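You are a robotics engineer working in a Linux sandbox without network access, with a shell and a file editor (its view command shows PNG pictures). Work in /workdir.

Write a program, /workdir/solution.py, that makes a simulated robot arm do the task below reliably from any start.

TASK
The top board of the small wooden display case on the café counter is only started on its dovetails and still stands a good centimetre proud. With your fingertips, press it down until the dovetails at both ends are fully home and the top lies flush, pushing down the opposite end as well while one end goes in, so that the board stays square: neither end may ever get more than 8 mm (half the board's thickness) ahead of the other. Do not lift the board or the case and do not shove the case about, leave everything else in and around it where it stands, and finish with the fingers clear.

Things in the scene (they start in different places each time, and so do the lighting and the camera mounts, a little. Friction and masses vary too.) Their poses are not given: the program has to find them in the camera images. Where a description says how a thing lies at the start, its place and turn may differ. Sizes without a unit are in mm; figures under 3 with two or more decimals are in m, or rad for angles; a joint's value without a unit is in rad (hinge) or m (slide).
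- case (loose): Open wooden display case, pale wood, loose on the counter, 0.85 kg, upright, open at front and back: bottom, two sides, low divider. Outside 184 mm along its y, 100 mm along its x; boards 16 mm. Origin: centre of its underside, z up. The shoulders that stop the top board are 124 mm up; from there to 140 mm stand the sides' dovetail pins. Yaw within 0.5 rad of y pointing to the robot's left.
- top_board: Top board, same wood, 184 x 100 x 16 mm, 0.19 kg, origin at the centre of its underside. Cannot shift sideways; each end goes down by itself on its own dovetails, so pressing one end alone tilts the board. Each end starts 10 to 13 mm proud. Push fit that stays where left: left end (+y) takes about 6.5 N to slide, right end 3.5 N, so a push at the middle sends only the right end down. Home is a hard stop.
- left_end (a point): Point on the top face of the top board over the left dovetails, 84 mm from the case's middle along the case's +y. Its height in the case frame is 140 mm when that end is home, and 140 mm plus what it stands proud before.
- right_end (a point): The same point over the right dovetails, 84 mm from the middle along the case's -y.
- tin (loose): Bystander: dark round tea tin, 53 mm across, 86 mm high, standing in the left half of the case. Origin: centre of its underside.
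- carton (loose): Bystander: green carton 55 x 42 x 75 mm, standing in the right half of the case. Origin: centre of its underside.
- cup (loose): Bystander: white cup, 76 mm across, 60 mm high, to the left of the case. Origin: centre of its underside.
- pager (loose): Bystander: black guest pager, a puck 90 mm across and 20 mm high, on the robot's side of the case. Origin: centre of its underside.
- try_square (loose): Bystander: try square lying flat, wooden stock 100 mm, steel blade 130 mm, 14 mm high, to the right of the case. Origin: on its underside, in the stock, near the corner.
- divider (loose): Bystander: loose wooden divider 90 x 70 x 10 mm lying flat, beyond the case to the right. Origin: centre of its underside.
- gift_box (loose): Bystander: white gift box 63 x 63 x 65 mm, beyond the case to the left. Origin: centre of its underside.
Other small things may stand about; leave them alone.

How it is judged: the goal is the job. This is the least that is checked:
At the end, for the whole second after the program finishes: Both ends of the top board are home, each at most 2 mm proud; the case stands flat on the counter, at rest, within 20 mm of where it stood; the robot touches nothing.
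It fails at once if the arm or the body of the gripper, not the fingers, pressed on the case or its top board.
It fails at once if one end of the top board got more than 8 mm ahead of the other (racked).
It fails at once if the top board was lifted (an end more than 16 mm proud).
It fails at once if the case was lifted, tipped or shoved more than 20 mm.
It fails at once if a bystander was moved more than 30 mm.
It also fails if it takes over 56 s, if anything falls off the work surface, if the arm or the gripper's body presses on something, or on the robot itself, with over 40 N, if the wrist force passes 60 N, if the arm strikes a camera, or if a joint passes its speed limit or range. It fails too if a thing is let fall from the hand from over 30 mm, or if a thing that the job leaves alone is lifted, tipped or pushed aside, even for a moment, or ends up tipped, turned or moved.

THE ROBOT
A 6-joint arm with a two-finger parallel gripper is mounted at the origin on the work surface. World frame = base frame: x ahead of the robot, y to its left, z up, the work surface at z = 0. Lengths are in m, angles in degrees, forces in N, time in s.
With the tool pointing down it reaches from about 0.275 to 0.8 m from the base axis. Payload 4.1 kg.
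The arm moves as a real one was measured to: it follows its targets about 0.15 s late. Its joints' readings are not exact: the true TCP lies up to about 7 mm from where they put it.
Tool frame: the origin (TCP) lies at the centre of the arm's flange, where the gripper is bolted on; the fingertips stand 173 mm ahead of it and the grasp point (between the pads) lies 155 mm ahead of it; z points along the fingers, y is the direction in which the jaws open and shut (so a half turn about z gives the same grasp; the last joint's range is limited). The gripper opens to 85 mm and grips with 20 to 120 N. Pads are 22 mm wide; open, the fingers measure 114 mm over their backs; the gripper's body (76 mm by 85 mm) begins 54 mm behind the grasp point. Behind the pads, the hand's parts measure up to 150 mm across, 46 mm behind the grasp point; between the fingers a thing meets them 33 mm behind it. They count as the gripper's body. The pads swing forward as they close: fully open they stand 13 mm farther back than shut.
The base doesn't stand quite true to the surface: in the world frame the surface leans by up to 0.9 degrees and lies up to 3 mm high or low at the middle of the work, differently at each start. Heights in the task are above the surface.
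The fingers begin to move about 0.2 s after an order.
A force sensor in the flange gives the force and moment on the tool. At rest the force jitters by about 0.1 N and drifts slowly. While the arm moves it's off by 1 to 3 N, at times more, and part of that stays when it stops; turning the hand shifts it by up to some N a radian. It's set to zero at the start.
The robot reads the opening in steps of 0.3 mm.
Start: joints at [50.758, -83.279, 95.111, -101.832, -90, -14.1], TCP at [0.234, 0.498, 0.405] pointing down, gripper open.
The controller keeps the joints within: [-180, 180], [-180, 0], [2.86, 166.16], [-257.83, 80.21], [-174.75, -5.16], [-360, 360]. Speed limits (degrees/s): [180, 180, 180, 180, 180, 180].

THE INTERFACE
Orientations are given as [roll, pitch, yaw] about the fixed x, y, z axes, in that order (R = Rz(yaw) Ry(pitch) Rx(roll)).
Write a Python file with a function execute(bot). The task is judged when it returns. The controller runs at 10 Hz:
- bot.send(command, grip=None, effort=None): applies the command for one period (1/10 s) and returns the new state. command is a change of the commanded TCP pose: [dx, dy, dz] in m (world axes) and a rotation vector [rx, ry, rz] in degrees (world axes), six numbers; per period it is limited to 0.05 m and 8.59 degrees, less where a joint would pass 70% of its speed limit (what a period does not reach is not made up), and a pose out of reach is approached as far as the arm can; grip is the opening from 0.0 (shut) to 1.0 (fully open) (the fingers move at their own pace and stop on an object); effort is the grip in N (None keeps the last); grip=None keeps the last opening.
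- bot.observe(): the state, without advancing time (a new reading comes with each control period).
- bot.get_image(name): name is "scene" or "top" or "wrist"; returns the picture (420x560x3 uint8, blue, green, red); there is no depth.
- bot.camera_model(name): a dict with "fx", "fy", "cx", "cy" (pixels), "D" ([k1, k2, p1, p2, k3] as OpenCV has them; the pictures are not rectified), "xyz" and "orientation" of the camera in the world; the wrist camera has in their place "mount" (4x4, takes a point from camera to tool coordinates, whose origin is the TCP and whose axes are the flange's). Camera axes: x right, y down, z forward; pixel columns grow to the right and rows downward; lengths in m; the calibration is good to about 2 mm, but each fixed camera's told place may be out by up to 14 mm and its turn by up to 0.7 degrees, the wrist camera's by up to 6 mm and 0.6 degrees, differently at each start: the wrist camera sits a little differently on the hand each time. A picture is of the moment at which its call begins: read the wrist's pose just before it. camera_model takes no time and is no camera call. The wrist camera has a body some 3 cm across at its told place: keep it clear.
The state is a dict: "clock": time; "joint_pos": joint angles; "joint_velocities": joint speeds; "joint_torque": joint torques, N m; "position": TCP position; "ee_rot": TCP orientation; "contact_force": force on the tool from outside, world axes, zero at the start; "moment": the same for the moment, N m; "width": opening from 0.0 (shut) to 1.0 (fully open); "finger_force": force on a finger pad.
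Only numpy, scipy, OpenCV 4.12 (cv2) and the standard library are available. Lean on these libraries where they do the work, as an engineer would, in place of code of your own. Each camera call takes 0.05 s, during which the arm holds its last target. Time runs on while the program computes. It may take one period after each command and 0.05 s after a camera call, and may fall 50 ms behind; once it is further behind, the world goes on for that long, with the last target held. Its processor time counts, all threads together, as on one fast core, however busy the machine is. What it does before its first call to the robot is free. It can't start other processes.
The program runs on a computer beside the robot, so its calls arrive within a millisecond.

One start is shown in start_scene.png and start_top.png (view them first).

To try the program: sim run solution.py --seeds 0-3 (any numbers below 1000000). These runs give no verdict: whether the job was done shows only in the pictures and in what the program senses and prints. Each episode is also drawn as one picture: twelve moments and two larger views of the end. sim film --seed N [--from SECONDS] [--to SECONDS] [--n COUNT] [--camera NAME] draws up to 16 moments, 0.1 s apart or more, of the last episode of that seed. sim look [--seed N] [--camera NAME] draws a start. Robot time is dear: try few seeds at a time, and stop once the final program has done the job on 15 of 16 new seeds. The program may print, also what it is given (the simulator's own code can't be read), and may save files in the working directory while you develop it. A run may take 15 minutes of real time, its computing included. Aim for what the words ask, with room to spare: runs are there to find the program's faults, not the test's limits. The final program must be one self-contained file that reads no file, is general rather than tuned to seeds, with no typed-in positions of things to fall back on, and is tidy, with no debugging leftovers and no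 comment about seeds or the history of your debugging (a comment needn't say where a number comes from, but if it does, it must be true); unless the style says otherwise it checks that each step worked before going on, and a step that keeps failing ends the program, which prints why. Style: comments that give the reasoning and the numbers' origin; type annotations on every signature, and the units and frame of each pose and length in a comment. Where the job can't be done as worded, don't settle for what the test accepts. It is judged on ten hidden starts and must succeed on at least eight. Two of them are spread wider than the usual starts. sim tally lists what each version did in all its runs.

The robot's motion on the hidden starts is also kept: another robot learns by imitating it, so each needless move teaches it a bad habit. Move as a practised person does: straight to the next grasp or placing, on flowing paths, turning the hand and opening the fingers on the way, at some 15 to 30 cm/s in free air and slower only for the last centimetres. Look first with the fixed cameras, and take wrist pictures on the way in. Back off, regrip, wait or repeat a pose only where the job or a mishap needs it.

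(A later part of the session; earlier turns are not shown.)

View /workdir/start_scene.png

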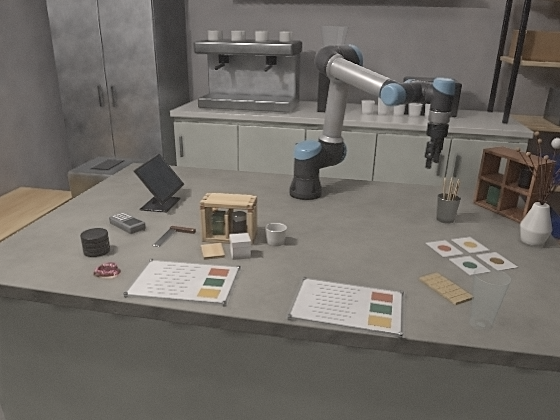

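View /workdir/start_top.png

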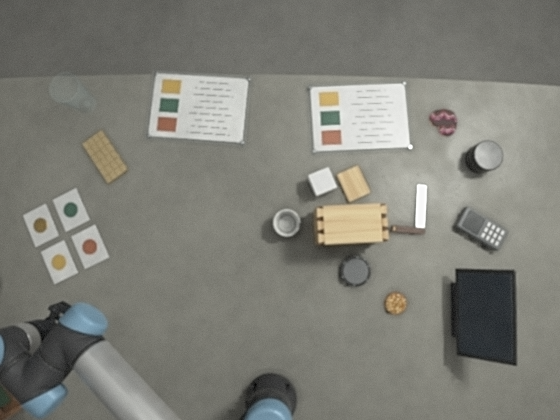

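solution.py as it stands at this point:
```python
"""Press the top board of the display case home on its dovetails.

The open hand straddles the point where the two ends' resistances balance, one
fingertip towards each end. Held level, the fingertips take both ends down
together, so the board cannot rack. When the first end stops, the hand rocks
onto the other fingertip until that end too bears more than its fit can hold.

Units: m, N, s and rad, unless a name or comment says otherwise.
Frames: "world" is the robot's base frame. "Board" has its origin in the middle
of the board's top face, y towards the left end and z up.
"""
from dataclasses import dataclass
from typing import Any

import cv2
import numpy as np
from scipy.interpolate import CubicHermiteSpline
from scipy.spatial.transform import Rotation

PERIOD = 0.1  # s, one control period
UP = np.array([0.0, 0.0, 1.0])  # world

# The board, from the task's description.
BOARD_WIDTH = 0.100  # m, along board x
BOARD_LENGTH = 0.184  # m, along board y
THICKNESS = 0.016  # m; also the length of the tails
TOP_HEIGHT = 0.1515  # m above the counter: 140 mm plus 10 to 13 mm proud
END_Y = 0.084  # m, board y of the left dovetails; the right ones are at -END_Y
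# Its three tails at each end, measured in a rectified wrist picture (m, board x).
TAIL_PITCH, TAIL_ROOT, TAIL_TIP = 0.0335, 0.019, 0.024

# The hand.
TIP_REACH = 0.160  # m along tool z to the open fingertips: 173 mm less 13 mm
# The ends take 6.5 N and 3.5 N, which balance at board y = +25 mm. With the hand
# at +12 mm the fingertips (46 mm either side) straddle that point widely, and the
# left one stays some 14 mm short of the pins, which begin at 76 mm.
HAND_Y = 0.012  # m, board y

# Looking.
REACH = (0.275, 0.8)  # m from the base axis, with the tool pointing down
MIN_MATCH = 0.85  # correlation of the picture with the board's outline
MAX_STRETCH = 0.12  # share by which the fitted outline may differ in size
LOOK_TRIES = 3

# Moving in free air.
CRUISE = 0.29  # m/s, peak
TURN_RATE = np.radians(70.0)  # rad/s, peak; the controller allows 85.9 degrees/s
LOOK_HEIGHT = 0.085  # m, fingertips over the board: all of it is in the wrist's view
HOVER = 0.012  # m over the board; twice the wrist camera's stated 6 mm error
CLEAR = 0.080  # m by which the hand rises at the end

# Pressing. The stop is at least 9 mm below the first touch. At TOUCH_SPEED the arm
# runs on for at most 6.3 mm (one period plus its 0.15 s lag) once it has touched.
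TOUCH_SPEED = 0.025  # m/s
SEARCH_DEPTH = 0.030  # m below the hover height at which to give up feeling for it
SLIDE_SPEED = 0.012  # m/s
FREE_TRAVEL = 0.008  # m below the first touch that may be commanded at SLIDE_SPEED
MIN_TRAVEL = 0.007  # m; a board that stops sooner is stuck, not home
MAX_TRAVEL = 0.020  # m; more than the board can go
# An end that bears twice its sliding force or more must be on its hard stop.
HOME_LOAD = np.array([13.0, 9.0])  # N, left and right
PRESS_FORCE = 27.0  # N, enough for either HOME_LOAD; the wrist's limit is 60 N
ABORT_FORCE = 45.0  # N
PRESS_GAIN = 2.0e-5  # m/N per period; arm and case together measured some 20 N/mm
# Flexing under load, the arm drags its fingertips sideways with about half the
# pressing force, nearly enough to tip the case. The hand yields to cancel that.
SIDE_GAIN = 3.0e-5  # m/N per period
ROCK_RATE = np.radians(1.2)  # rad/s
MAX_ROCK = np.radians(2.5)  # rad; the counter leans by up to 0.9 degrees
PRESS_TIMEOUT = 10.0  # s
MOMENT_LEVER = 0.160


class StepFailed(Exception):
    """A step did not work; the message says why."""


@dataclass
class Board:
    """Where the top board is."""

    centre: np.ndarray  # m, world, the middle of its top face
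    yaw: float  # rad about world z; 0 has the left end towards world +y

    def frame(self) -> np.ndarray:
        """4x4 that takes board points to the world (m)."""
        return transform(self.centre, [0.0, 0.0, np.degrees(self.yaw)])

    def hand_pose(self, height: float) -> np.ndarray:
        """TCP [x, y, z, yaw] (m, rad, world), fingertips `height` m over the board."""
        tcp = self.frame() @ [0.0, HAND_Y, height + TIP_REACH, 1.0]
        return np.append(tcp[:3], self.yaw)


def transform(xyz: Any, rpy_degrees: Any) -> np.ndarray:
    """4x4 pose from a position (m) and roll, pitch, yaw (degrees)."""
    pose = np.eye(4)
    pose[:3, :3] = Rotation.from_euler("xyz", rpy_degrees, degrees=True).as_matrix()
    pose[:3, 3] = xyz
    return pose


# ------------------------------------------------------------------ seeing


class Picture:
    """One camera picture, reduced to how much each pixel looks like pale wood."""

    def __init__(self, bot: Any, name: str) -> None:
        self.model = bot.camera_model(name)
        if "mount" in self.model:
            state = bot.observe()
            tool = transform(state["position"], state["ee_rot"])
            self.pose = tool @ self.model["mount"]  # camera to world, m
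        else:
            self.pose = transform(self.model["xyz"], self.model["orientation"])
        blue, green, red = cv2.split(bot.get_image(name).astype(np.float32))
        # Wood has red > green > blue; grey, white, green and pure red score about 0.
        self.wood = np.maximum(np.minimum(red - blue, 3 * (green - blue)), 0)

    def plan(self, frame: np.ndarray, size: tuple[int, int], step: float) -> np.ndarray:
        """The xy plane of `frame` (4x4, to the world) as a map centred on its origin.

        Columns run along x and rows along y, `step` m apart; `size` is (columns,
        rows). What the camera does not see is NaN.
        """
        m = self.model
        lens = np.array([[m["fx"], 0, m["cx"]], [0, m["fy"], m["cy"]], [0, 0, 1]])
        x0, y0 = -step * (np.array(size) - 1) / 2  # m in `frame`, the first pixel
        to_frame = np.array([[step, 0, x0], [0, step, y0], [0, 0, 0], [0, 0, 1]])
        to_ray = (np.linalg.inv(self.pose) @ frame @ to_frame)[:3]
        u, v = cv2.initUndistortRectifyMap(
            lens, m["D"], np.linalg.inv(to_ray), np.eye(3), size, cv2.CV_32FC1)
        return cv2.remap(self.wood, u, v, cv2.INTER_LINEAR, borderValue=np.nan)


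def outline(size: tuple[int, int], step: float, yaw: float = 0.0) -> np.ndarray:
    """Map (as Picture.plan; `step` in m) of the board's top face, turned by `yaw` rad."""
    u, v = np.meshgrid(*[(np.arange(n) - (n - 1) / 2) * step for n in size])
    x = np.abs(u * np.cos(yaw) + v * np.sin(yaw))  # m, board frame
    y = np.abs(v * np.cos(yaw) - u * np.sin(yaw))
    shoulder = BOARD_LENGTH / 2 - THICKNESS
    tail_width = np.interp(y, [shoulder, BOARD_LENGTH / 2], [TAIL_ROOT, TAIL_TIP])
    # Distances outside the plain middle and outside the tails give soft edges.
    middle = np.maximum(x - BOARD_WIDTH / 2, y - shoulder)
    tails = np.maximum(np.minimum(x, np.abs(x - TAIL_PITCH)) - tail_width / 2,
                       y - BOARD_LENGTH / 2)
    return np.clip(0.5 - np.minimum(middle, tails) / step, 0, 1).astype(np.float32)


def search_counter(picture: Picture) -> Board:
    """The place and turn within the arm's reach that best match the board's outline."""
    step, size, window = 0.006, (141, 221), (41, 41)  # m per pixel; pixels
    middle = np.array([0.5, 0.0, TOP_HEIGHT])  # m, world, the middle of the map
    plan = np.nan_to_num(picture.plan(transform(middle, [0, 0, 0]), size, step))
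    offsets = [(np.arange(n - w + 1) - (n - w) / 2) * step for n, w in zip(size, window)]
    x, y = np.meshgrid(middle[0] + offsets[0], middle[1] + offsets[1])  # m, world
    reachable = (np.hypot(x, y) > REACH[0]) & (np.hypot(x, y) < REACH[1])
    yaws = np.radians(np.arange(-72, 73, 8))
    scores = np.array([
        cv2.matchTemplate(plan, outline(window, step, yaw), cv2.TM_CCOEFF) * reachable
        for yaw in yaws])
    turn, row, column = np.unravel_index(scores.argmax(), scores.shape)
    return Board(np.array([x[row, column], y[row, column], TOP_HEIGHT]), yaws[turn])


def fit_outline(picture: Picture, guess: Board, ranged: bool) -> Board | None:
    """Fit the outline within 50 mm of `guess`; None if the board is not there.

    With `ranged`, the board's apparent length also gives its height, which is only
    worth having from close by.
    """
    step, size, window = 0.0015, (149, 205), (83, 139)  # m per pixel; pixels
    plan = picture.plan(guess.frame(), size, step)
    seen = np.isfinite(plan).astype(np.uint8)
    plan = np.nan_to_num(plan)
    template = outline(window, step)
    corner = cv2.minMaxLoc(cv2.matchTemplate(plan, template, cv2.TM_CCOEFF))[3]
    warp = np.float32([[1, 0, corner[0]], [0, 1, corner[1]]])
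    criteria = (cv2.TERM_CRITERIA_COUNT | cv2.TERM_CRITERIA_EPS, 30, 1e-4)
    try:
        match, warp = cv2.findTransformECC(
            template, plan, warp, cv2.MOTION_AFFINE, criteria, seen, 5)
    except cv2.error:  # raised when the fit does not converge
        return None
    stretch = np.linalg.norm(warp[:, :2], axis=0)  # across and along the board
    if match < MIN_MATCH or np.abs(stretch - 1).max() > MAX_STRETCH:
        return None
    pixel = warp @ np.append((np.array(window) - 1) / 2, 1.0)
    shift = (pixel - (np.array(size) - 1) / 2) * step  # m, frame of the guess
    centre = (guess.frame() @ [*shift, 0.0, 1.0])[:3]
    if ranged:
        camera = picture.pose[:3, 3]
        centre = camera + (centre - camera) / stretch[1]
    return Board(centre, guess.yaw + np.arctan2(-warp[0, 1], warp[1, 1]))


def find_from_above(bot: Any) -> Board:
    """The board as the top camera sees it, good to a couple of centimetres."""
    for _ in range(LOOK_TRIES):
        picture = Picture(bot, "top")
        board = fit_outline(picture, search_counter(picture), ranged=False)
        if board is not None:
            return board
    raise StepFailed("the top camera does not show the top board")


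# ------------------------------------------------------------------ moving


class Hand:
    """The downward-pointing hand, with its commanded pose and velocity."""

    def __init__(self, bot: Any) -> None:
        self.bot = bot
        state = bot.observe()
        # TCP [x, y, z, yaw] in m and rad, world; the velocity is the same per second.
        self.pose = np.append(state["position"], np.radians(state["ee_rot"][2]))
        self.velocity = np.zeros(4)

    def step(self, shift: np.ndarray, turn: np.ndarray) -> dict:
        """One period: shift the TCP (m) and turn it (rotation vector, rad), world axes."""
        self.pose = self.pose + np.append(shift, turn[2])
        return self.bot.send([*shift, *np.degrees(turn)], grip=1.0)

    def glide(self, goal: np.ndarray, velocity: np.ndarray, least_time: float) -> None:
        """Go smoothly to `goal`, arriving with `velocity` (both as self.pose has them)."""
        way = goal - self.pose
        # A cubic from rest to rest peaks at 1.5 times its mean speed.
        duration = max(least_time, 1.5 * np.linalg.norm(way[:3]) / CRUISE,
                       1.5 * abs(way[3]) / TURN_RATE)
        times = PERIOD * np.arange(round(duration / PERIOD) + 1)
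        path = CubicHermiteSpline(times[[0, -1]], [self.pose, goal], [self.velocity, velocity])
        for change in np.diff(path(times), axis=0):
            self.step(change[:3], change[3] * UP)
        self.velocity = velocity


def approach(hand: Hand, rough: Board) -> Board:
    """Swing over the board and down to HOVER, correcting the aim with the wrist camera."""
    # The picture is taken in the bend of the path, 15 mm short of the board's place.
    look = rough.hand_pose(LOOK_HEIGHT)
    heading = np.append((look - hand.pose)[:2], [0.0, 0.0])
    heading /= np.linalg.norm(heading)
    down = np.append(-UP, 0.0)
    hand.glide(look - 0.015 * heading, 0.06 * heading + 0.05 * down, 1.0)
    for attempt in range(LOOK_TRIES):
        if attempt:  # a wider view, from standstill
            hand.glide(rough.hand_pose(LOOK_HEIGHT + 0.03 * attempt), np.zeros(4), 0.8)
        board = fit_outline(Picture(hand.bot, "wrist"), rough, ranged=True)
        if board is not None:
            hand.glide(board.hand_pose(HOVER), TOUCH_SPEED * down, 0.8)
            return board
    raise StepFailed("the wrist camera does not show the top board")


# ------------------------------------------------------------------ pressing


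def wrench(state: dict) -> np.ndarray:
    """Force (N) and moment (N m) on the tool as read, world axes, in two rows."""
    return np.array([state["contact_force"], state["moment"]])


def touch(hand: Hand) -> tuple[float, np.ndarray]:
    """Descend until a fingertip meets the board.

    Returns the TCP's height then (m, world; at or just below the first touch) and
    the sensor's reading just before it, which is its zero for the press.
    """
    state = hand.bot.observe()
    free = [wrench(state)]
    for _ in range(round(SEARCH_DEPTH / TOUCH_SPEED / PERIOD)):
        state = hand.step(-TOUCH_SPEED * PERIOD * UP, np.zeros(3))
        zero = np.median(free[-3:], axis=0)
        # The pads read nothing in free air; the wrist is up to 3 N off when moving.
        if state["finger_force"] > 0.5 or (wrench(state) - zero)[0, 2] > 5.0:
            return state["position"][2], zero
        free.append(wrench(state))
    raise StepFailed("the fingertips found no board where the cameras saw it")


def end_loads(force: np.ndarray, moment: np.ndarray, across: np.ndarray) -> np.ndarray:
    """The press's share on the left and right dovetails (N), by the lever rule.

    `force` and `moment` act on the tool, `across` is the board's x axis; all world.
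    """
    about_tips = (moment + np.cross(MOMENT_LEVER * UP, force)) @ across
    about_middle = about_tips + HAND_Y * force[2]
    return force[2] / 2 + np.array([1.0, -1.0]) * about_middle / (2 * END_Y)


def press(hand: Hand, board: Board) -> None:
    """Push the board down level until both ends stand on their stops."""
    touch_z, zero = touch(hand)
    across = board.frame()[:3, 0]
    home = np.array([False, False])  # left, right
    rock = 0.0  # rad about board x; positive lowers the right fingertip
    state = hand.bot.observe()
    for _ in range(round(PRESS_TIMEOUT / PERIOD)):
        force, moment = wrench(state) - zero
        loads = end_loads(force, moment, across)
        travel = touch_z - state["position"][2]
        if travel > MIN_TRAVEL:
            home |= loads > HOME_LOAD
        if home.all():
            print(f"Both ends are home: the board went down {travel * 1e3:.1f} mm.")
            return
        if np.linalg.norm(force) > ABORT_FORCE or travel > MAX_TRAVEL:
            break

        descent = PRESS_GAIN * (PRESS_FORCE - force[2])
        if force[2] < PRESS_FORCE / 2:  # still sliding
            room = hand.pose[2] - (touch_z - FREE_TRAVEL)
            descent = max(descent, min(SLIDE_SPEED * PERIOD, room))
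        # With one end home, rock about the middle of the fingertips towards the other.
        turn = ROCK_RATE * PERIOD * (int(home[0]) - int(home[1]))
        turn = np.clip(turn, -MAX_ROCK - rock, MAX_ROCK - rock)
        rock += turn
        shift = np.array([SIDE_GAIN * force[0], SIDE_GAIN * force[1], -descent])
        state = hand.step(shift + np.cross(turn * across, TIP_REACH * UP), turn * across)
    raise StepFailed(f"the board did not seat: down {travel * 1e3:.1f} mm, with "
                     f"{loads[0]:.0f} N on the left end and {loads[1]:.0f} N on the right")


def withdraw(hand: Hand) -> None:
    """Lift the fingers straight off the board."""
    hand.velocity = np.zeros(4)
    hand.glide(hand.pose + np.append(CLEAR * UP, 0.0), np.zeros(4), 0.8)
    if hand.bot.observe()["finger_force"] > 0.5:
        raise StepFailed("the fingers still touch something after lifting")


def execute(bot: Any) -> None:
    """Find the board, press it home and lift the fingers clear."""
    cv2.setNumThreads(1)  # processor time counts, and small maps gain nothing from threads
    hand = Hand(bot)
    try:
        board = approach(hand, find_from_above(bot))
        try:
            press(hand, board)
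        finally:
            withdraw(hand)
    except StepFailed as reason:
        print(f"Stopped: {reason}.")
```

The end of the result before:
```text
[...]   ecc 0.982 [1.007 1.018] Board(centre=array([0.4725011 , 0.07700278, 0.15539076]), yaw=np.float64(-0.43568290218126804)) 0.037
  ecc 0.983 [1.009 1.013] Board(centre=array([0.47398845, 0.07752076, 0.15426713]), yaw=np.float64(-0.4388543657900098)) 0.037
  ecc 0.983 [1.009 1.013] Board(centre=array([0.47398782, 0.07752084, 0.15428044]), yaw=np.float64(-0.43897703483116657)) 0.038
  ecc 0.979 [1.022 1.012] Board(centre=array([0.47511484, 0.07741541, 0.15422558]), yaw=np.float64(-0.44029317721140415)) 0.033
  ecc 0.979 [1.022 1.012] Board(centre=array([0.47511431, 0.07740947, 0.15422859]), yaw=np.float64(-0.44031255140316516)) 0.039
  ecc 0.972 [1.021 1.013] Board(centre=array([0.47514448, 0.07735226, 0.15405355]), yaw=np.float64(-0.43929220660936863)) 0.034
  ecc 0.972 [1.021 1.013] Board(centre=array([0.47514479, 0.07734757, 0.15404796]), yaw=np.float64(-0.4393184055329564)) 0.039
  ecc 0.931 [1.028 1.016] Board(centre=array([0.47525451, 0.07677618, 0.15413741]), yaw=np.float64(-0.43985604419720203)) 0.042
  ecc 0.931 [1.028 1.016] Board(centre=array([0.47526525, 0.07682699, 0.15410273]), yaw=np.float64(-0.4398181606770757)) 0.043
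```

```bash
cd /workdir; python3 - <<'E'
s=open('solution.py').read()
s=s.replace('''MAX_STRETCH = 0.12  # share by which the fitted outline may differ in size
''','''# Shares by which the fitted outline may differ in width and in length. The open
# front of the case, seen at a slant, is the same wood and adds to the width.
MAX_STRETCH = np.array([0.20, 0.10])
''')
s=s.replace('''np.abs(stretch - 1).max() > MAX_STRETCH:
        return None
    pixel = warp @ np.append((np.array(window) - 1) / 2, 1.0)
''','''(np.abs(stretch - 1) > MAX_STRETCH).any():
        return None
    pixel = warp @ np.append((np.array(window) - 1) / 2, 1.0)
    # The length means nothing unless the dovetails at both ends are in the picture.
    for end in (pixel + warp[:, 1] * END_Y / step, pixel - warp[:, 1] * END_Y / step):
        column, row = np.clip(end.round().astype(int), 0, np.array(size) - 1)
        if not seen[row, column]:
            return None
''')
open('solution.py','w').write(s)
E
cat > tail.py <<'E'

import pickle,time
_ex=execute
class W:
    def __init__(s,b): s.b=b; s.log=[]; s.pics=[]
    def __getattr__(s,n): return getattr(s.b,n)
    def send(s,c,**k):
        r=s.b.send(c,**k); s.log.append((np.array(c),r)); return r
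    def get_image(s,n):
        st=s.b.observe(); i=s.b.get_image(n); s.pics.append((n,st,i)); return i
_f=fit_outline; fits=[]
def fit_outline(*a,**k):
    r=_f(*a,**k); print(r); fits.append(None if r is None else (r.centre,r.yaw)); return r
def execute(bot):
    w=W(bot); _ex(w); w.get_image('wrist')
    n=f'data/r{time.time_ns()}.pkl'; print(n)
    pickle.dump((w.log,w.pics,fits,bot.camera_model('wrist')),open(n,'wb'))
E
cat > show.py <<'E'
import pickle,sys,glob,numpy as np
from scipy.spatial.transform import Rotation as R
np.set_printoptions(suppress=True,linewidth=200,formatter={'float':lambda x:'%6.2f'%x})
for f in sorted(glob.glob('data/r*'))[-int(sys.argv[1]):]:
    log,pics,fits,m=pickle.load(open(f,'rb')); print(f); c,yaw=fits[-1]; Q=R.from_euler('z',yaw).as_matrix()
    k=next(i for i,(a,s) in enumerate(log) if s['finger_force']>.5); z=log[k-1][1]
    for a,s in log[k-5:-5]:
        F=(s['contact_force']-z['contact_force'])@Q; M=(s['moment']-z['moment'])@Q; Rt=R.from_euler('xyz',s['ee_rot'],degrees=True)
        tip=(s['position']+Rt.apply([0,0,.16])-c)@Q*1e3
        mt=M[0]-.16*F[1]+.012*F[2]
        print('%.1f'%s['clock'],a[:3]@Q*1e3,'tip',tip,'roll %5.2f'%(Rt*R.from_euler('xyz',[np.pi,0,yaw]).inv()).as_rotvec(degrees=True).dot(Q[:,0]),'F',F,'M',M,'ff %.1f'%s['finger_force'],F[2]/2+np.array([1,-1])*mt/.168)
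E
cat solution.py tail.py > dev.py; sim run dev.py --seeds 1-2; python3 show.py 2
```

```text
seed 1: ran (8.05 s)
  peaks (forces smoothed over 0.04 s; joint_speed as a share of its limit): {'wrist_N': 22.07, 'joint_speed': 0.19}
  printed:
    Board(centre=array([0.46734447, 0.09284184, 0.1515    ]), yaw=np.float64(-0.4147953269854815))
    Board(centre=array([0.47411338, 0.07762811, 0.15418362]), yaw=np.float64(-0.43796805384016346))
    Both ends are home: the board went down 10.2 mm.
    data/r1799217344299610304.pkl
seed 2: ran (9.45 s)
  peaks (forces smoothed over 0.04 s; joint_speed as a share of its limit): {'wrist_N': 22.29, 'joint_speed': 0.22}
  printed:
    Board(centre=array([ 0.49390924, -0.15187039,  0.1515    ]), yaw=np.float64(-0.8163068750576439))
    Board(centre=array([ 0.47716999, -0.15765994,  0.15128163]), yaw=np.float64(-0.8502085888461532))
    Both ends are home: the board went down 11.9 mm.
    data/r1799217344965085297.pkl
seed 1 drawn, picture: /workdir/pics/film_15_1.png
seed 2 drawn, picture: /workdir/pics/film_15_2.png
2 run
data/r1799217344299610304.pkl
3.5 [  0.00   0.00  -2.50] tip [ -0.04  12.03   8.26] roll -0.00 F [  0.76   0.63  -1.15] M [ -0.01   0.02   0.02] ff 0.0 [ -1.31   0.15]
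3.6 [  0.00   0.00  -2.50] tip [ -0.00  12.01   5.68] roll -0.00 F [  1.08   0.50  -1.14] M [ -0.01   0.00   0.01] ff 0.0 [ -1.16   0.02]
3.7 [  0.00   0.00  -2.50] tip [  0.00  12.00   3.16] roll -0.00 F [  0.58  -0.05  -1.42] M [  0.01   0.01  -0.01] ff 0.0 [ -0.71  -0.71]
3.8 [  0.00   0.00  -2.50] tip [  0.01  12.00   0.65] roll -0.00 F [  0.47   0.80  -0.99] M [  0.00   0.02   0.02] ff 0.0 [ -1.30   0.31]
3.9 [  0.00   0.00  -2.50] tip [  0.01  12.00  -1.85] roll -0.00 F [  0.00   0.00   0.00] M [  0.00   0.00   0.00] ff 0.0 [  0.00   0.00]
4.0 [  0.00   0.00  -2.50] tip [  0.08  11.99  -4.09] roll  0.00 F [ -3.72  -2.06   7.99] M [ -0.46   1.07  -0.07] ff 4.2 [  3.76   4.22]
4.1 [ -0.13  -0.07  -1.20] tip [  0.06  12.06  -6.32] roll  0.02 F [ -3.49  -0.72   7.09] M [ -0.19   1.04  -0.07] ff 4.2 [  3.60   3.49]
4.2 [ -0.12  -0.03  -1.20] tip [  0.02  12.10  -7.99] roll  0.03 F [ -2.43  -0.70   7.78] M [  0.03   0.88  -0.10] ff 4.2 [  5.29   2.49]
4.3 [ -0.09  -0.03  -1.20] tip [ -0.03  12.12  -9.28] roll  0.04 F [ -2.31   0.35   8.01] M [  0.17   0.72  -0.10] ff 4.2 [  5.25   2.75]
4.4 [ -0.08   0.00  -0.49] tip [ -0.07  12.14 -10.41] roll  0.05 F [ -1.89   0.58   7.72] M [  0.30   0.54  -0.09] ff 4.2 [  5.66   2.05]
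4.5 [ -0.07   0.01  -0.37] tip [ -0.11  12.15 -11.16] roll  0.05 F [ -0.76   0.63   7.82] M [  0.37   0.40  -0.11] ff 4.1 [  6.05   1.77]
4.6 [ -0.04   0.01  -0.36] tip [ -0.15  12.18 -11.63] roll  0.06 F [ -0.43   0.84   7.48] M [  0.42   0.33  -0.12] ff 4.1 [  5.96   1.53]
4.7 [ -0.03   0.02  -0.37] tip [ -0.17  12.19 -12.02] roll  0.06 F [ -0.60   0.66   7.52] M [  0.43   0.29  -0.12] ff 4.1 [  6.25   1.27]
4.8 [ -0.03   0.01  -0.37] tip [ -0.18  12.20 -12.38] roll  0.06 F [ -0.21   1.41   7.95] M [  0.43   0.21  -0.10] ff 4.1 [  5.75   2.20]
4.9 [ -0.02   0.04  -0.36] tip [ -0.19  12.20 -12.75] roll  0.06 F [ -0.03   0.86   8.35] M [  0.38   0.17  -0.10] ff 4.1 [  6.24   2.11]
5.0 [ -0.01   0.02  -0.35] tip [ -0.18  12.22 -13.00] roll  0.05 F [ -1.54   0.37  12.31] M [ -0.04   0.59  -0.14] ff 6.2 [  6.47   5.85]
5.1 [ -0.06   0.00  -0.27] tip [ -0.15  12.22 -13.19] roll  0.05 F [ -2.89   0.96  15.44] M [ -0.39   0.91  -0.15] ff 7.9 [  5.58   9.86]
5.2 [ -0.10   0.36  -0.21] tip [ -0.14  12.21 -13.34] roll  0.03 F [ -3.25   0.68  17.68] M [ -0.66   1.01  -0.17] ff 8.8 [  5.53  12.15]
5.3 [ -0.11   0.35  -0.17] tip [ -0.16  12.22 -13.51] roll -0.04 F [ -2.63   0.62  17.65] M [ -0.65   0.84  -0.13] ff 8.7 [  5.64  12.01]
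5.4 [ -0.09   0.35  -0.17] tip [ -0.20  12.24 -13.68] roll -0.15 F [ -1.78   0.47  17.75] M [ -0.65   0.62  -0.11] ff 8.7 [  5.84  11.91]
5.5 [ -0.07   0.34  -0.17] tip [ -0.22  12.24 -13.81] roll -0.26 F [ -1.08   0.24  17.43] M [ -0.65   0.46  -0.09] ff 8.6 [  5.85  11.58]
5.6 [ -0.05   0.34  -0.17] tip [ -0.25  12.26 -13.99] roll -0.38 F [ -0.74   0.57  16.55] M [ -0.55   0.23  -0.07] ff 8.2 [  5.61  10.94]
5.7 [ -0.04   0.35  -0.19] tip [ -0.26  12.27 -14.12] roll -0.49 F [ -0.61  -0.45  17.69] M [ -0.50   0.26  -0.05] ff 8.8 [  7.53  10.16]
5.8 [ -0.03   0.32  -0.17] tip [ -0.24  12.29 -14.18] roll -0.60 F [ -1.15  -2.56  19.81] M [ -0.37   0.48  -0.04] ff 9.8 [ 11.54   8.27]
5.9 [ -0.05   0.25  -0.12] tip [ -0.23  12.32 -14.23] roll -0.71 F [ -2.18  -3.90  21.64] M [ -0.21   0.68   0.00] ff 10.7 [ 14.80   6.84]
6.0 [  0.00   0.00   3.44] tip [ -0.30  12.29 -14.03] roll -0.81 F [ -0.30  -2.96  15.07] M [  0.12   0.04  -0.01] ff 7.5 [ 12.14   2.93]
6.1 [  0.00   0.00   9.06] tip [ -1.10  11.97 -12.65] roll -0.93 F [ -0.01   0.22  -1.55] M [  0.03   0.05   0.01] ff 0.0 [ -0.94  -0.61]
6.2 [  0.00   0.00  12.81] tip [ -1.27  11.92  -6.26] roll -0.97 F [ -0.66   0.47  -1.02] M [  0.02   0.02  -0.00] ff 0.0 [ -0.92  -0.10]
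data/r1799217344965085297.pkl
4.6 [  0.00   0.00  -2.50] tip [  0.06  12.17  11.13] roll -0.00 F [  0.57   0.06   1.26] M [ -0.01   0.02   0.00] ff 0.0 [  0.60   0.66]
4.7 [  0.00   0.00  -2.50] tip [  0.03  12.05   8.28] roll -0.00 F [  1.09  -0.44   1.43] M [ -0.01   0.01   0.03] ff 0.0 [  1.17   0.26]
4.8 [  0.00   0.00  -2.50] tip [  0.02  12.01   5.69] roll -0.00 F [  0.67   0.43   0.66] M [  0.00   0.00   0.01] ff 0.0 [ -0.03   0.69]
4.9 [  0.00   0.00  -2.50] tip [  0.02  12.01   3.17] roll -0.00 F [  0.71  -0.18   0.88] M [ -0.01   0.01   0.01] ff 0.0 [  0.60   0.28]
5.0 [  0.00   0.00  -2.50] tip [  0.01  12.01   0.66] roll -0.00 F [  0.00   0.00   0.00] M [  0.00   0.00   0.00] ff 0.0 [  0.00   0.00]
5.1 [  0.00   0.00  -2.50] tip [  0.10  12.06  -1.65] roll  0.01 F [ -2.85  -1.34   9.03] M [ -0.16   1.04   0.08] ff 4.2 [  5.49   3.54]
5.2 [ -0.10  -0.04  -1.20] tip [  0.07  12.17  -3.77] roll  0.03 F [ -3.43  -0.27   9.25] M [  0.18   0.99   0.05] ff 4.3 [  6.59   2.66]
5.3 [ -0.11  -0.01  -1.20] tip [  0.04  12.23  -5.42] roll  0.04 F [ -3.28   0.60   9.26] M [  0.42   0.86   0.03] ff 4.2 [  7.23   2.03]
5.4 [ -0.11   0.02  -1.20] tip [  0.01  12.29  -6.72] roll  0.05 F [ -2.81   1.06   9.90] M [  0.57   0.68   0.02] ff 4.2 [  8.02   1.88]
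5.5 [ -0.10   0.03  -0.55] tip [ -0.04  12.34  -7.85] roll  0.06 F [ -1.86   1.21   9.54] M [  0.71   0.50   0.04] ff 4.2 [  8.52   1.02]
5.6 [ -0.07   0.03  -0.36] tip [ -0.09  12.39  -8.63] roll  0.07 F [ -1.34   2.04   9.43] M [  0.79   0.35   0.05] ff 4.2 [  8.13   1.30]
5.7 [ -0.05   0.06  -0.36] tip [ -0.11  12.41  -9.11] roll  0.07 F [ -0.38   1.93   9.87] M [  0.75   0.23   0.05] ff 4.1 [  8.26   1.61]
5.8 [ -0.02   0.05  -0.36] tip [ -0.13  12.43  -9.50] roll  0.07 F [  0.01   1.48   9.89] M [  0.67   0.14   0.06] ff 4.1 [  8.25   1.64]
5.9 [ -0.01   0.04  -0.36] tip [ -0.14  12.45  -9.87] roll  0.06 F [ -0.18   1.16   9.86] M [  0.61   0.10   0.07] ff 4.1 [  8.13   1.73]
6.0 [ -0.02   0.03  -0.36] tip [ -0.14  12.47 -10.23] roll  0.06 F [ -0.03   1.06   9.71] M [  0.54   0.07   0.07] ff 4.1 [  7.76   1.95]
6.1 [ -0.01   0.03  -0.36] tip [ -0.15  12.49 -10.58] roll  0.06 F [ -0.12   1.17   9.52] M [  0.48   0.05   0.07] ff 4.1 [  7.16   2.36]
6.2 [ -0.02   0.03  -0.36] tip [ -0.16  12.50 -10.94] roll  0.05 F [  0.37   1.25   9.49] M [  0.41   0.02   0.08] ff 4.1 [  6.68   2.81]
6.3 [ -0.00   0.03  -0.36] tip [ -0.16  12.51 -11.31] roll  0.05 F [  1.20   0.89   9.19] M [  0.37   0.03   0.10] ff 4.1 [  6.61   2.57]
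6.4 [  0.02   0.02  -0.37] tip [ -0.17  12.53 -11.67] roll  0.05 F [  0.79   0.24   9.27] M [  0.31   0.02   0.09] ff 4.1 [  6.93   2.33]
6.5 [  0.01   0.00  -0.37] tip [ -0.16  12.53 -12.05] roll  0.05 F [  0.47  -0.30   8.83] M [  0.29   0.05   0.09] ff 4.1 [  7.03   1.80]
6.6 [  0.00  -0.01  -0.38] tip [ -0.16  12.55 -12.42] roll  0.05 F [  0.19  -0.51   9.01] M [  0.27   0.09   0.08] ff 4.1 [  7.27   1.74]
6.7 [ -0.01  -0.02  -0.37] tip [ -0.15  12.54 -12.79] roll  0.05 F [  0.34   0.18   8.98] M [  0.29   0.10   0.09] ff 4.1 [  6.70   2.28]
6.8 [ -0.00   0.00  -0.37] tip [ -0.12  12.54 -13.06] roll  0.05 F [ -1.35  -0.97  13.01] M [  0.20   0.60   0.10] ff 6.2 [  9.58   3.43]
6.9 [ -0.05  -0.03  -0.29] tip [ -0.08  12.56 -13.22] roll  0.06 F [ -3.24  -2.36  16.93] M [  0.14   1.02   0.14] ff 8.0 [ 12.77   4.16]
7.0 [ -0.11  -0.07  -0.21] tip [ -0.05  12.55 -13.35] roll  0.07 F [ -4.22  -3.08  19.90] M [  0.10   1.26   0.23] ff 9.5 [ 14.87   5.03]
7.1 [ -0.14  -0.43  -0.16] tip [ -0.03  12.52 -13.42] roll  0.09 F [ -4.45  -3.73  21.70] M [  0.08   1.29   0.22] ff 10.3 [ 16.45   5.24]
7.2 [ -0.14  -0.45  -0.12] tip [ -0.07  12.48 -13.48] roll  0.17 F [ -3.91  -2.26  22.95] M [  0.08   1.13   0.22] ff 10.8 [ 15.77   7.18]
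7.3 [ -0.13  -0.41  -0.09] tip [ -0.11  12.44 -13.52] roll  0.27 F [ -2.96   0.34  23.29] M [  0.01   0.84   0.19] ff 11.0 [ 13.05  10.24]
7.4 [  0.00   0.00   3.44] tip [ -0.21  12.38 -13.34] roll  0.37 F [  1.35   3.49  14.45] M [  0.36  -0.39   0.07] ff 6.7 [  7.11   7.35]
7.5 [  0.00   0.00   9.06] tip [ -1.09  11.97 -12.05] roll  0.35 F [ -0.14  -0.37  -0.40] M [ -0.02   0.04   0.01] ff 0.0 [  0.01  -0.41]
7.6 [  0.00   0.00  12.81] tip [ -1.22  11.90  -5.64] roll  0.34 F [  0.78  -0.07   0.45] M [ -0.01   0.01   0.01] ff 0.0 [  0.29   0.16]
```

View /workdir/pics/film_15_2.png

```bash
cd /workdir; cat > pv.py <<'E'
import pickle,sys,glob,numpy as np,cv2
n=int(sys.argv[1]); I=[]
for f in sorted(glob.glob('data/r*'))[-n:]:
    log,pics,fits,m=pickle.load(open(f,'rb')); I+= [pics[1][2],pics[-1][2]]
    P=np.array([s['position'] for a,s in log]); t=np.array([s['clock'] for a,s in log])
    if n<3: print(np.round(np.linalg.norm(np.diff(P,axis=0),axis=1)/np.diff(t)*100).astype(int)); print((P[:,2]*1e3).round())
    F=np.array([s['contact_force'] for a,s in log]); ff=np.array([s['finger_force'] for a,s in log]); k=np.argmax(ff>.5)
    print(f[-10:],len(pics),'touch vs seen %.1f'%((P[k,2]-.16-fits[-1][0][2])*1e3),'slide %.1f'%(2*ff[k+3]),'lat max %.1f'%np.hypot(*(F[k:]-F[k-1])[:,:2].T).max(),'roll %.2f'%np.linalg.norm(sum(a[3:5] for a,s in log)),'top err',((fits[-1][0]-fits[0][0])*1e3).round())
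while len(I)%4: I.append(I[0]*0)
cv2.imwrite('w.png',np.vstack([np.hstack(I[i:i+4]) for i in range(0,len(I),4)]))
E
python3 pv.py 2
```

View /workdir/w.png

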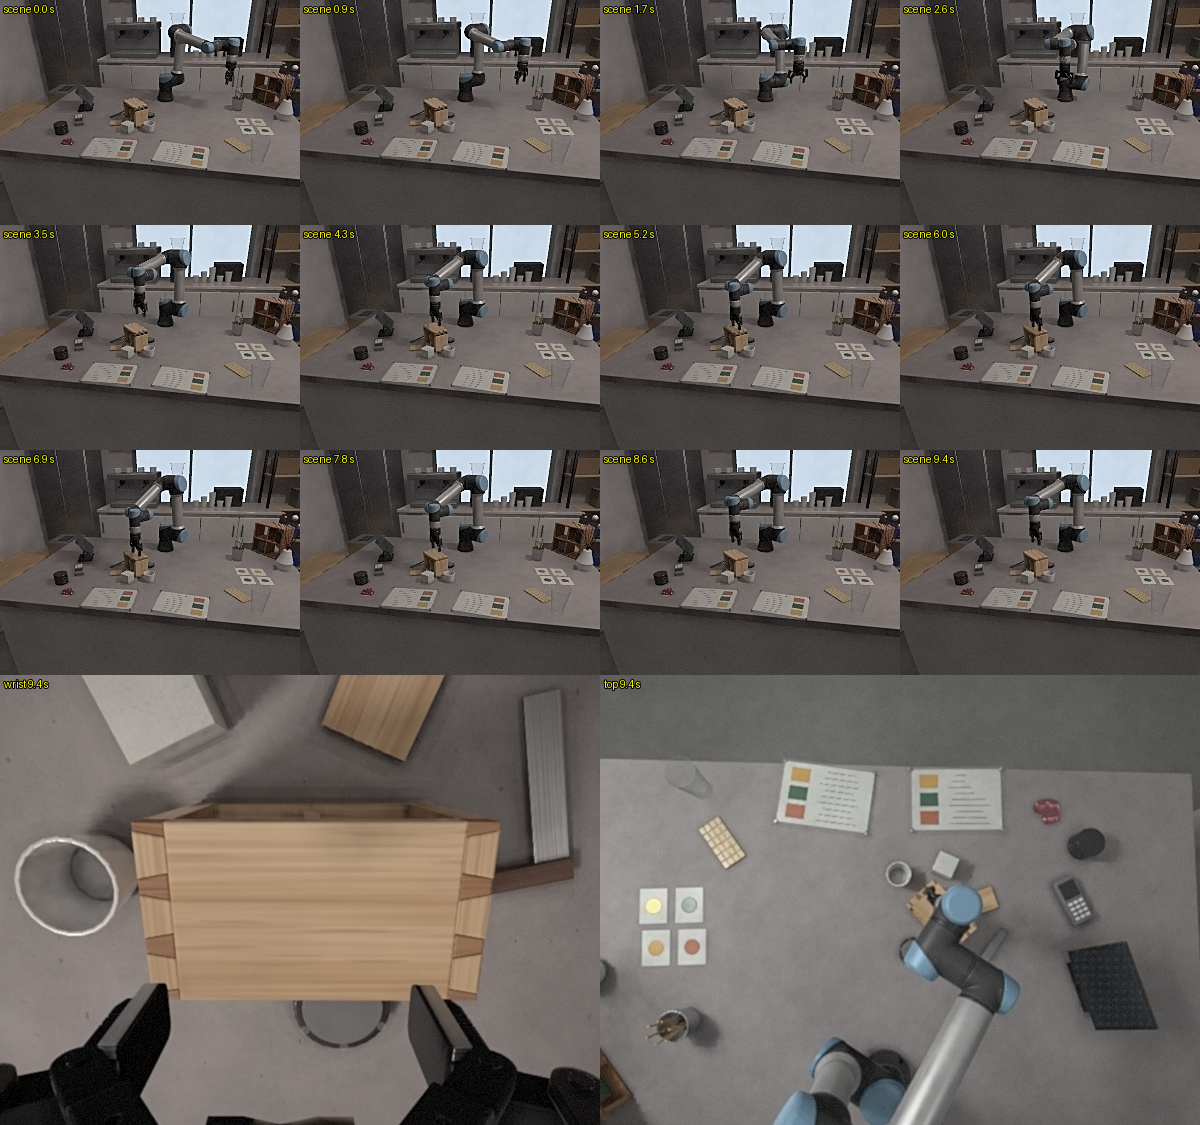

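```text
[ 2  5  8 12 15 18 20 23 24 26 27 27 27 27 27 26 25 23 21 19 16 13  9  8
 10 11 12 12 11  9  6  4  3  3  3  3  3  2  2  2  1  1  1  0  0  0  0  0
  0  0  0  0  0  0  0  0  0  0  1  6 11 13 14 13 10]
[405. 405. 405. 406. 407. 408. 409. 410. 411. 412. 413. 414. 415. 416.
 416. 416. 415. 415. 413. 412. 409. 406. 403. 397. 392. 384. 375. 364.
 353. 343. 335. 329. 325. 322. 320. 317. 315. 312. 310. 308. 306. 305.
 304. 303. 303. 302. 302. 301. 301. 301. 301. 301. 301. 300. 300. 300.
 300. 300. 300. 302. 308. 319. 332. 346. 359. 370.]
610304.pkl 3 touch vs seen -4.1 slide 8.4 lat max 4.5 roll 0.96 top err [  7. -15.   3.]
[ 1  3  6  8 11 13 15 17 19 20 22 23 24 25 26 27 27 27 28 28 27 27 27 26
 25 24 23 22 21 19 17 15 14 12  8  7  9 11 12 12 11  9  6  4  3  3  3  3
  2  2  2  1  1  1  0  0  0  0  0  0  0  0  0  0  0  0  0  0  0  0  0  0
  1  6 11 13 14 13 10]
[405. 405. 405. 405. 406. 407. 408. 409. 410. 412. 413. 414. 416. 417.
 418. 419. 421. 422. 423. 423. 424. 424. 425. 425. 424. 424. 423. 422.
 421. 419. 416. 414. 411. 407. 403. 397. 392. 384. 374. 363. 351. 341.
 332. 326. 322. 320. 317. 314. 312. 310. 308. 306. 305. 303. 303. 302.
 302. 301. 301. 301. 300. 300. 300. 299. 299. 298. 298. 298. 298. 298.
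 298. 298. 298. 299. 306. 316. 330. 344. 357. 367.]
085297.pkl 3 touch vs seen -1.7 slide 8.4 lat max 5.8 roll 0.36 top err [-17.  -6.  -0.]
```

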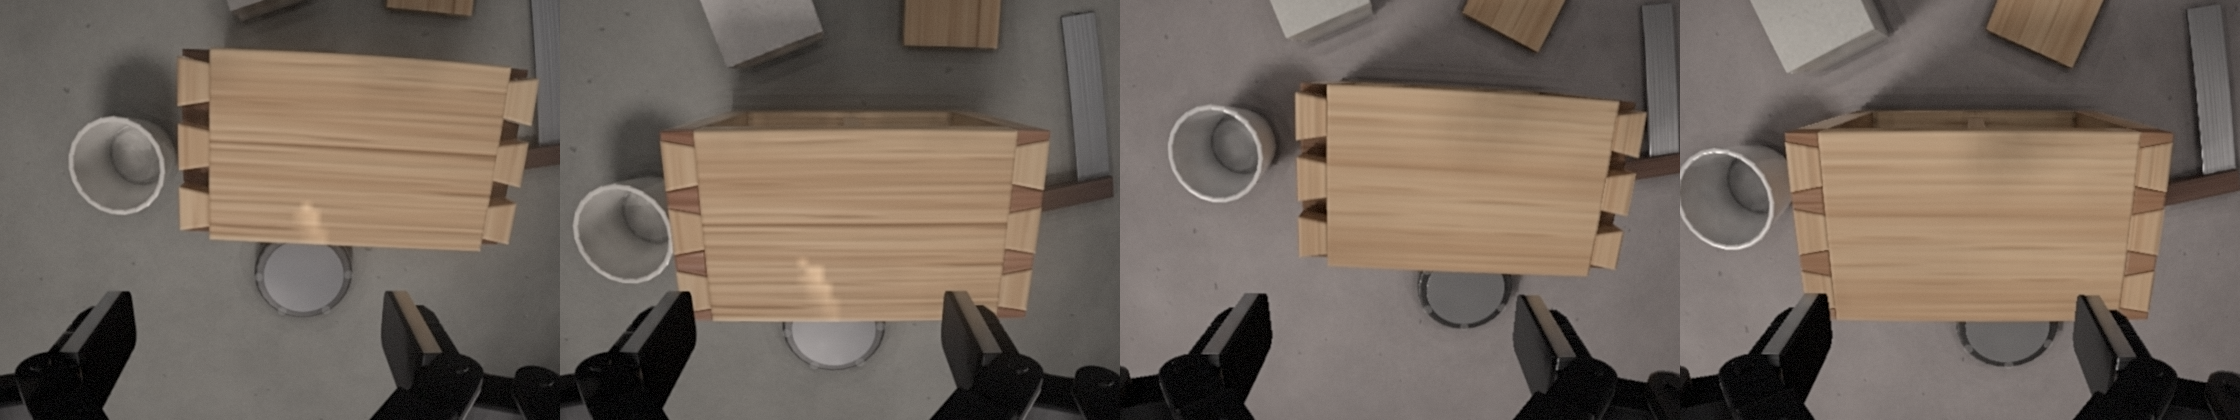

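```bash
cd /workdir; cat > lev.py <<'E'
import pickle,glob,numpy as np
from scipy.spatial.transform import Rotation as R
for f in sorted(glob.glob('data/r*')):
    log,pics,fits,m=pickle.load(open(f,'rb')); Q=R.from_euler('z',fits[-1][1]).as_matrix()
    S=[s for a,s in log if s['finger_force']>.5]; F=np.array([s['contact_force'] for s in S])@Q; M=np.array([s['moment'] for s in S])@Q
    c=np.linalg.lstsq(np.c_[M[:,1],F[:,2],np.ones(len(F))],F[:,0],rcond=None)[0]; print(round(-1/c[0],3),round(c[1]/c[0],4))
E
python3 lev.py
python3 - <<'E'
s=open('solution.py').read()
s=s.replace("MOMENT_LEVER = 0.160\n","")
s=s.replace("""# The ends take 6.5 N""","""MOMENT_LEVER = 0.25  # m; moment read per newton sideways on the fingertips, as measured
# The ends take 6.5 N""")
s=s.replace("""FREE_TRAVEL = 0.008  # m below the first touch that may be commanded at SLIDE_SPEED
MIN_TRAVEL = 0.007  # m; a board that stops sooner is stuck, not home
""","""# Travel counts from where the touch was read, which is up to 2.5 mm late.
FREE_TRAVEL = 0.007  # m that may be commanded at SLIDE_SPEED
MIN_TRAVEL = 0.006  # m; a board that stops sooner is stuck, not home
""")
s=s.replace("""        if home.all():
""","""        if home.all() and force[2] > HOME_LOAD.sum():
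""")
open('solution.py','w').write(s)
E
cat solution.py tail.py > dev.py; sim run dev.py --seeds 3-8 | grep -v Board; python3 pv.py 6; python3 lev.py
```

View /workdir/w.png

```text
0.277 0.002
0.27 0.0026
seed 3: ran (9.75 s)
  peaks (forces smoothed over 0.04 s; joint_speed as a share of its limit): {'wrist_N': 22.5, 'joint_speed': 0.22}
  printed:
    Both ends are home: the board went down 10.6 mm.
    data/r1799217428804388730.pkl
seed 4: ran (9.05 s)
  peaks (forces smoothed over 0.04 s; joint_speed as a share of its limit): {'wrist_N': 22.84, 'joint_speed': 0.23}
  printed:
    Both ends are home: the board went down 13.0 mm.
    data/r1799217428213849255.pkl
seed 5: ran (8.05 s)
  peaks (forces smoothed over 0.04 s; joint_speed as a share of its limit): {'wrist_N': 23.89, 'joint_speed': 0.19}
  printed:
    Both ends are home: the board went down 10.8 mm.
    data/r1799217426706887543.pkl
seed 6: ran (9.45 s)
  peaks (forces smoothed over 0.04 s; joint_speed as a share of its limit): {'wrist_N': 22.75, 'joint_speed': 0.22}
  printed:
    Both ends are home: the board went down 12.3 mm.
    data/r1799217430662893461.pkl
seed 7: ran (7.75 s)
  peaks (forces smoothed over 0.04 s; joint_speed as a share of its limit): {'wrist_N': 22.56, 'joint_speed': 0.17}
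  printed:
    Both ends are home: the board went down 11.2 mm.
    data/r1799217447201572719.pkl
seed 8: ran (8.55 s)
  peaks (forces smoothed over 0.04 s; joint_speed as a share of its limit): {'wrist_N': 23.1, 'joint_speed': 0.18}
  printed:
    Both ends are home: the board went down 11.1 mm.
    data/r1799217450279175981.pkl
seed 3 drawn, picture: /workdir/pics/film_21_3.png
seed 4 drawn, picture: /workdir/pics/film_21_4.png
seed 5 drawn, picture: /workdir/pics/film_21_5.png
seed 6 drawn, picture: /workdir/pics/film_21_6.png
seed 7 drawn, picture: /workdir/pics/film_21_7.png
seed 8 drawn, picture: /workdir/pics/film_21_8.png
6 run
887543.pkl 3 touch vs seen 0.8 slide 8.3 lat max 5.4 roll 0.60 top err [ 1. -5.  0.]
849255.pkl 3 touch vs seen 3.2 slide 8.4 lat max 6.0 roll 0.48 top err [ 7. -7.  1.]
388730.pkl 3 touch vs seen -4.1 slide 8.4 lat max 4.7 roll 0.48 top err [-3.  4. -0.]
893461.pkl 3 touch vs seen -6.7 slide 8.4 lat max 5.1 roll 0.48 top err [-0.  0. 10.]
572719.pkl 3 touch vs seen -4.1 slide 8.4 lat max 5.3 roll 0.60 top err [2. 2. 8.]
175981.pkl 3 touch vs seen -4.0 slide 8.4 lat max 4.9 roll 0.60 top err [-5.  4.  3.]
0.277 0.002
0.27 0.0026
0.236 -0.0123
0.238 -0.0065
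0.265 0.0111
0.246 -0.0031
0.265 -0.001
0.237 -0.0078
```

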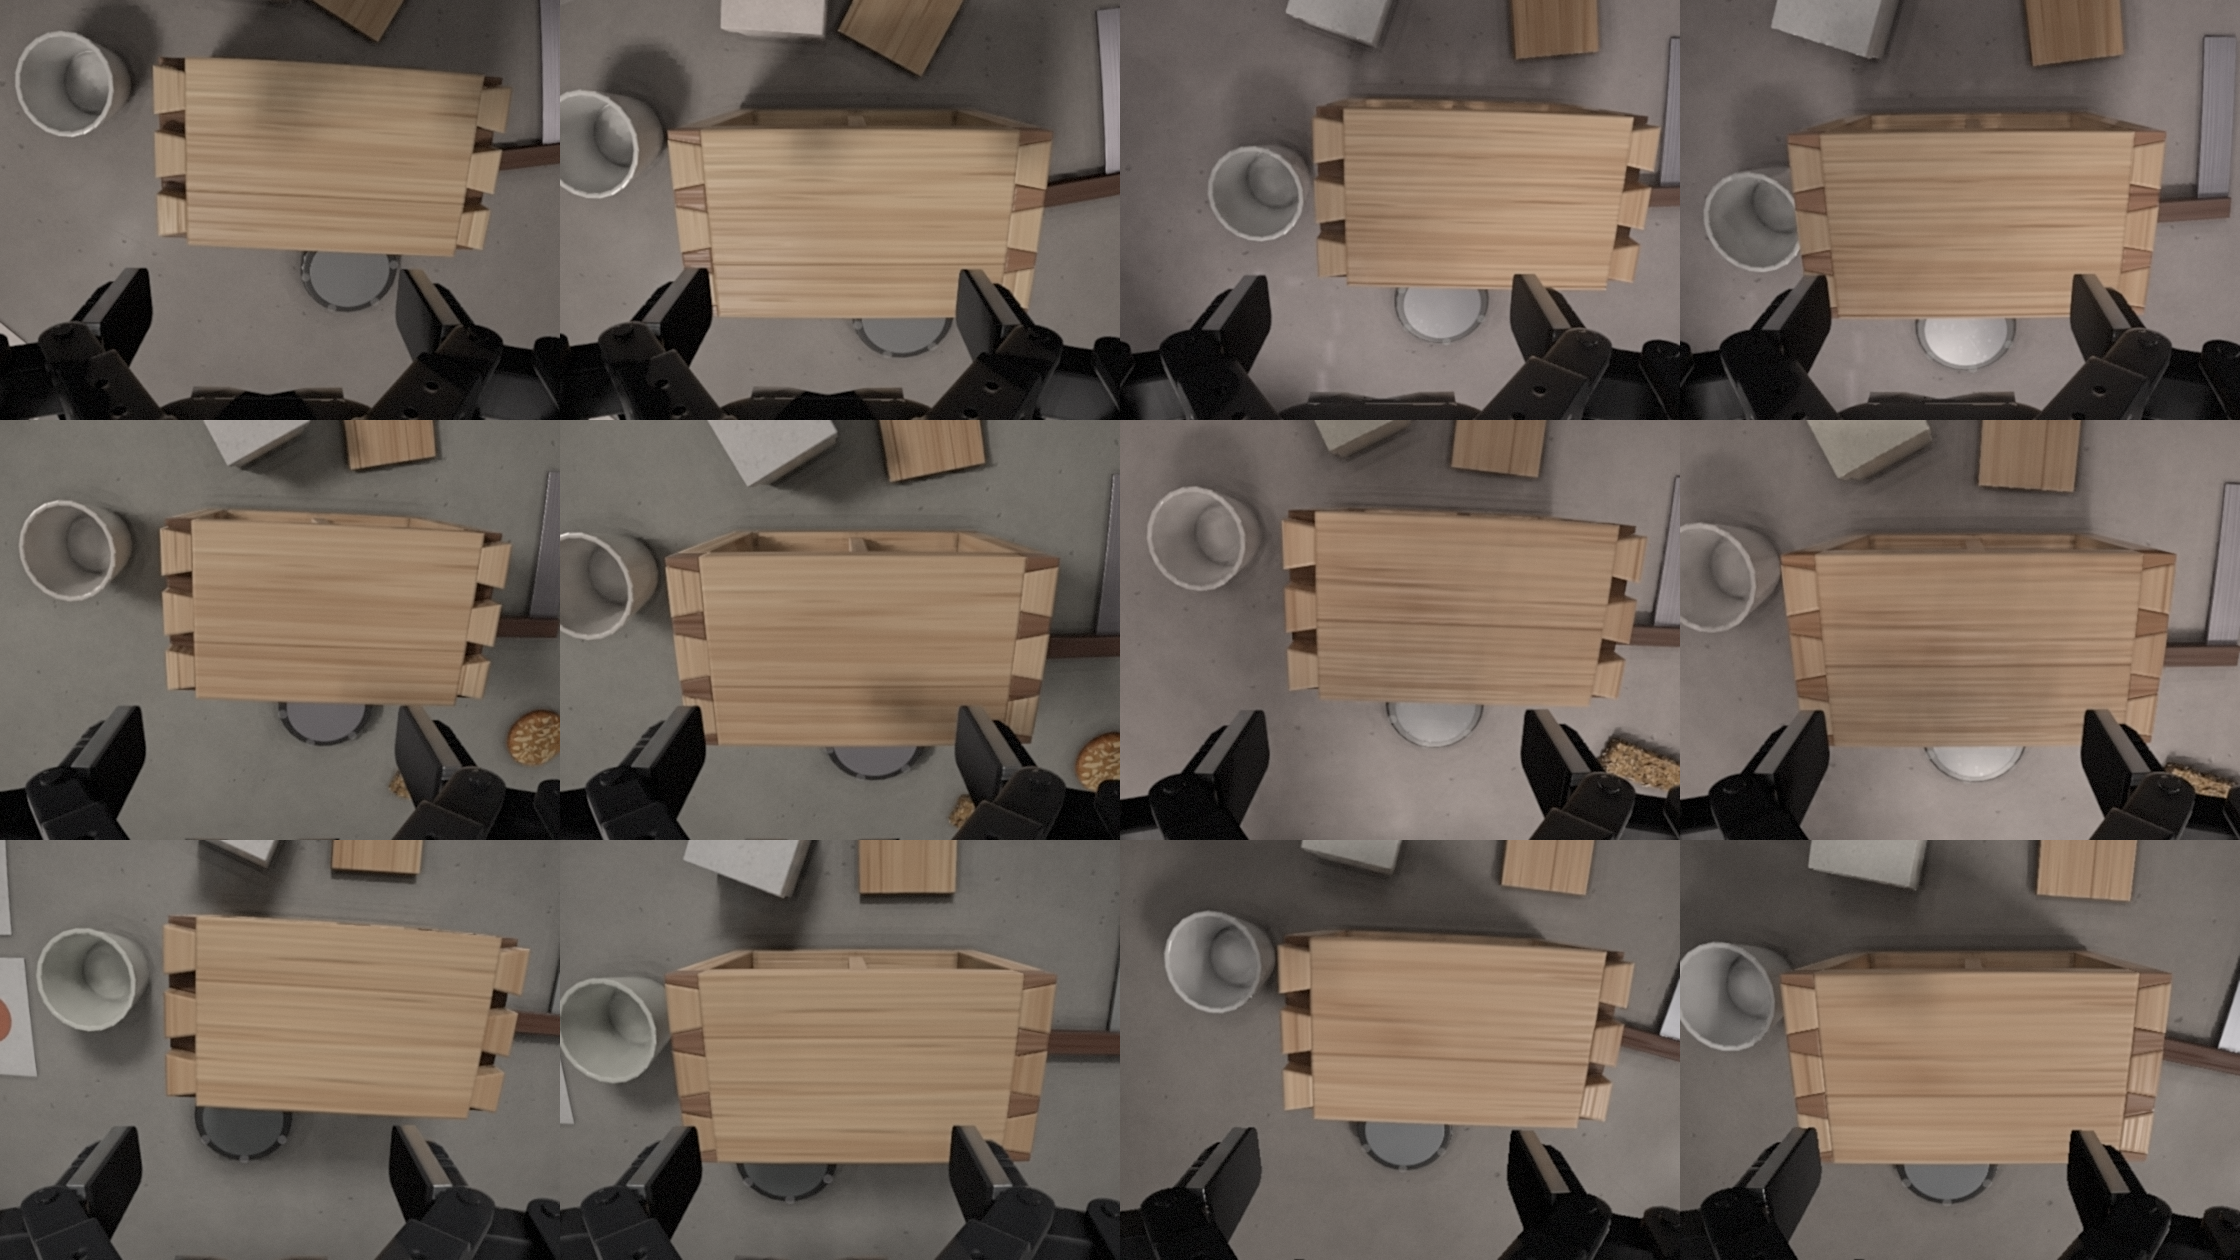

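```bash
cd /workdir; python3 - <<'E'
s=open('solution.py').read()
s=s.replace("""        if state["finger_force"] > 0.5 or (wrench(state) - zero)[0, 2] > 5.0:""","""        if state["finger_force"] > PAD_TOUCH or (wrench(state) - zero)[0, 2] > WRIST_TOUCH:""")
s=s.replace("""        # The pads read nothing in free air; the wrist is up to 3 N off when moving.
""","")
s=s.replace("""["finger_force"] > 0.5:""","""["finger_force"] > PAD_TOUCH:""")
s=s.replace("""SEARCH_DEPTH = 0.030""","""PAD_TOUCH = 0.5  # N; the pads read nothing in free air
WRIST_TOUCH = 6.0  # N; above the 3 N error in motion, below the 8 N measured in sliding
SEARCH_DEPTH = 0.035""")
s=s.replace("enough for either HOME_LOAD;","more than both of HOME_LOAD together;")
open('solution.py','w').write(s)
E
cat > chk.py <<'E'
import solution as S,pickle,glob,numpy as np
class B:
    def __init__(s,img,m,st=None): s.i,s.m,s.s=img,m,st
    def camera_model(s,n): return s.m
    def get_image(s,n): return s.i
    def observe(s): return s.s
S.MIN_MATCH=.6; S.MAX_STRETCH=np.array([.3,.1])
for f in sorted(glob.glob('data/r*')):
    log,pics,fits,m=pickle.load(open(f,'rb')); c,yaw=fits[-1]
    b=S.fit_outline(S.Picture(B(pics[-1][2],m,pics[-1][1]),'wrist'),S.Board(c-[0,0,.0115],yaw),True)
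    print(((b.centre-c)*1e3).round(1),round(np.degrees(b.yaw-yaw),2))
E
python3 chk.py
cat solution.py tail.py > dev.py; cat >> dev.py <<'E'
_g=fit_outline; cnt=[0]
def fit_outline(*a,**k):
    cnt[0]+=1
    return None if cnt[0] in (1,3) else _g(*a,**k)
E
sim run dev.py --seeds 9
```

```text
[  3.1  -0.9 -10.4] 0.3
[  3.3  -1.4 -10. ] -0.15
[ 3.3 -1.1 -9.6] 1.4
[  2.5   0.5 -11.5] 0.55
[  3.7  -0.6 -10. ] 1.04
[ 4.6 -0.8 -9.3] 0.04
[  4.2   1.1 -11.3] 0.43
[  2.7   0.9 -10.3] 0.11
seed 9: ran (10.05 s)
  peaks (forces smoothed over 0.04 s; joint_speed as a share of its limit): {'wrist_N': 24.14, 'joint_speed': 0.19}
  printed:
    Board(centre=array([0.5285366 , 0.00974787, 0.1515    ]), yaw=np.float64(-0.09910606701053284))
    Board(centre=array([ 0.51422173, -0.00387617,  0.15460502]), yaw=np.float64(-0.1200694545743575))
    Both ends are home: the board went down 11.6 mm.
    data/r1799217517940847427.pkl
seed 9 drawn, picture: /workdir/pics/film_22_9.png
1 run
```

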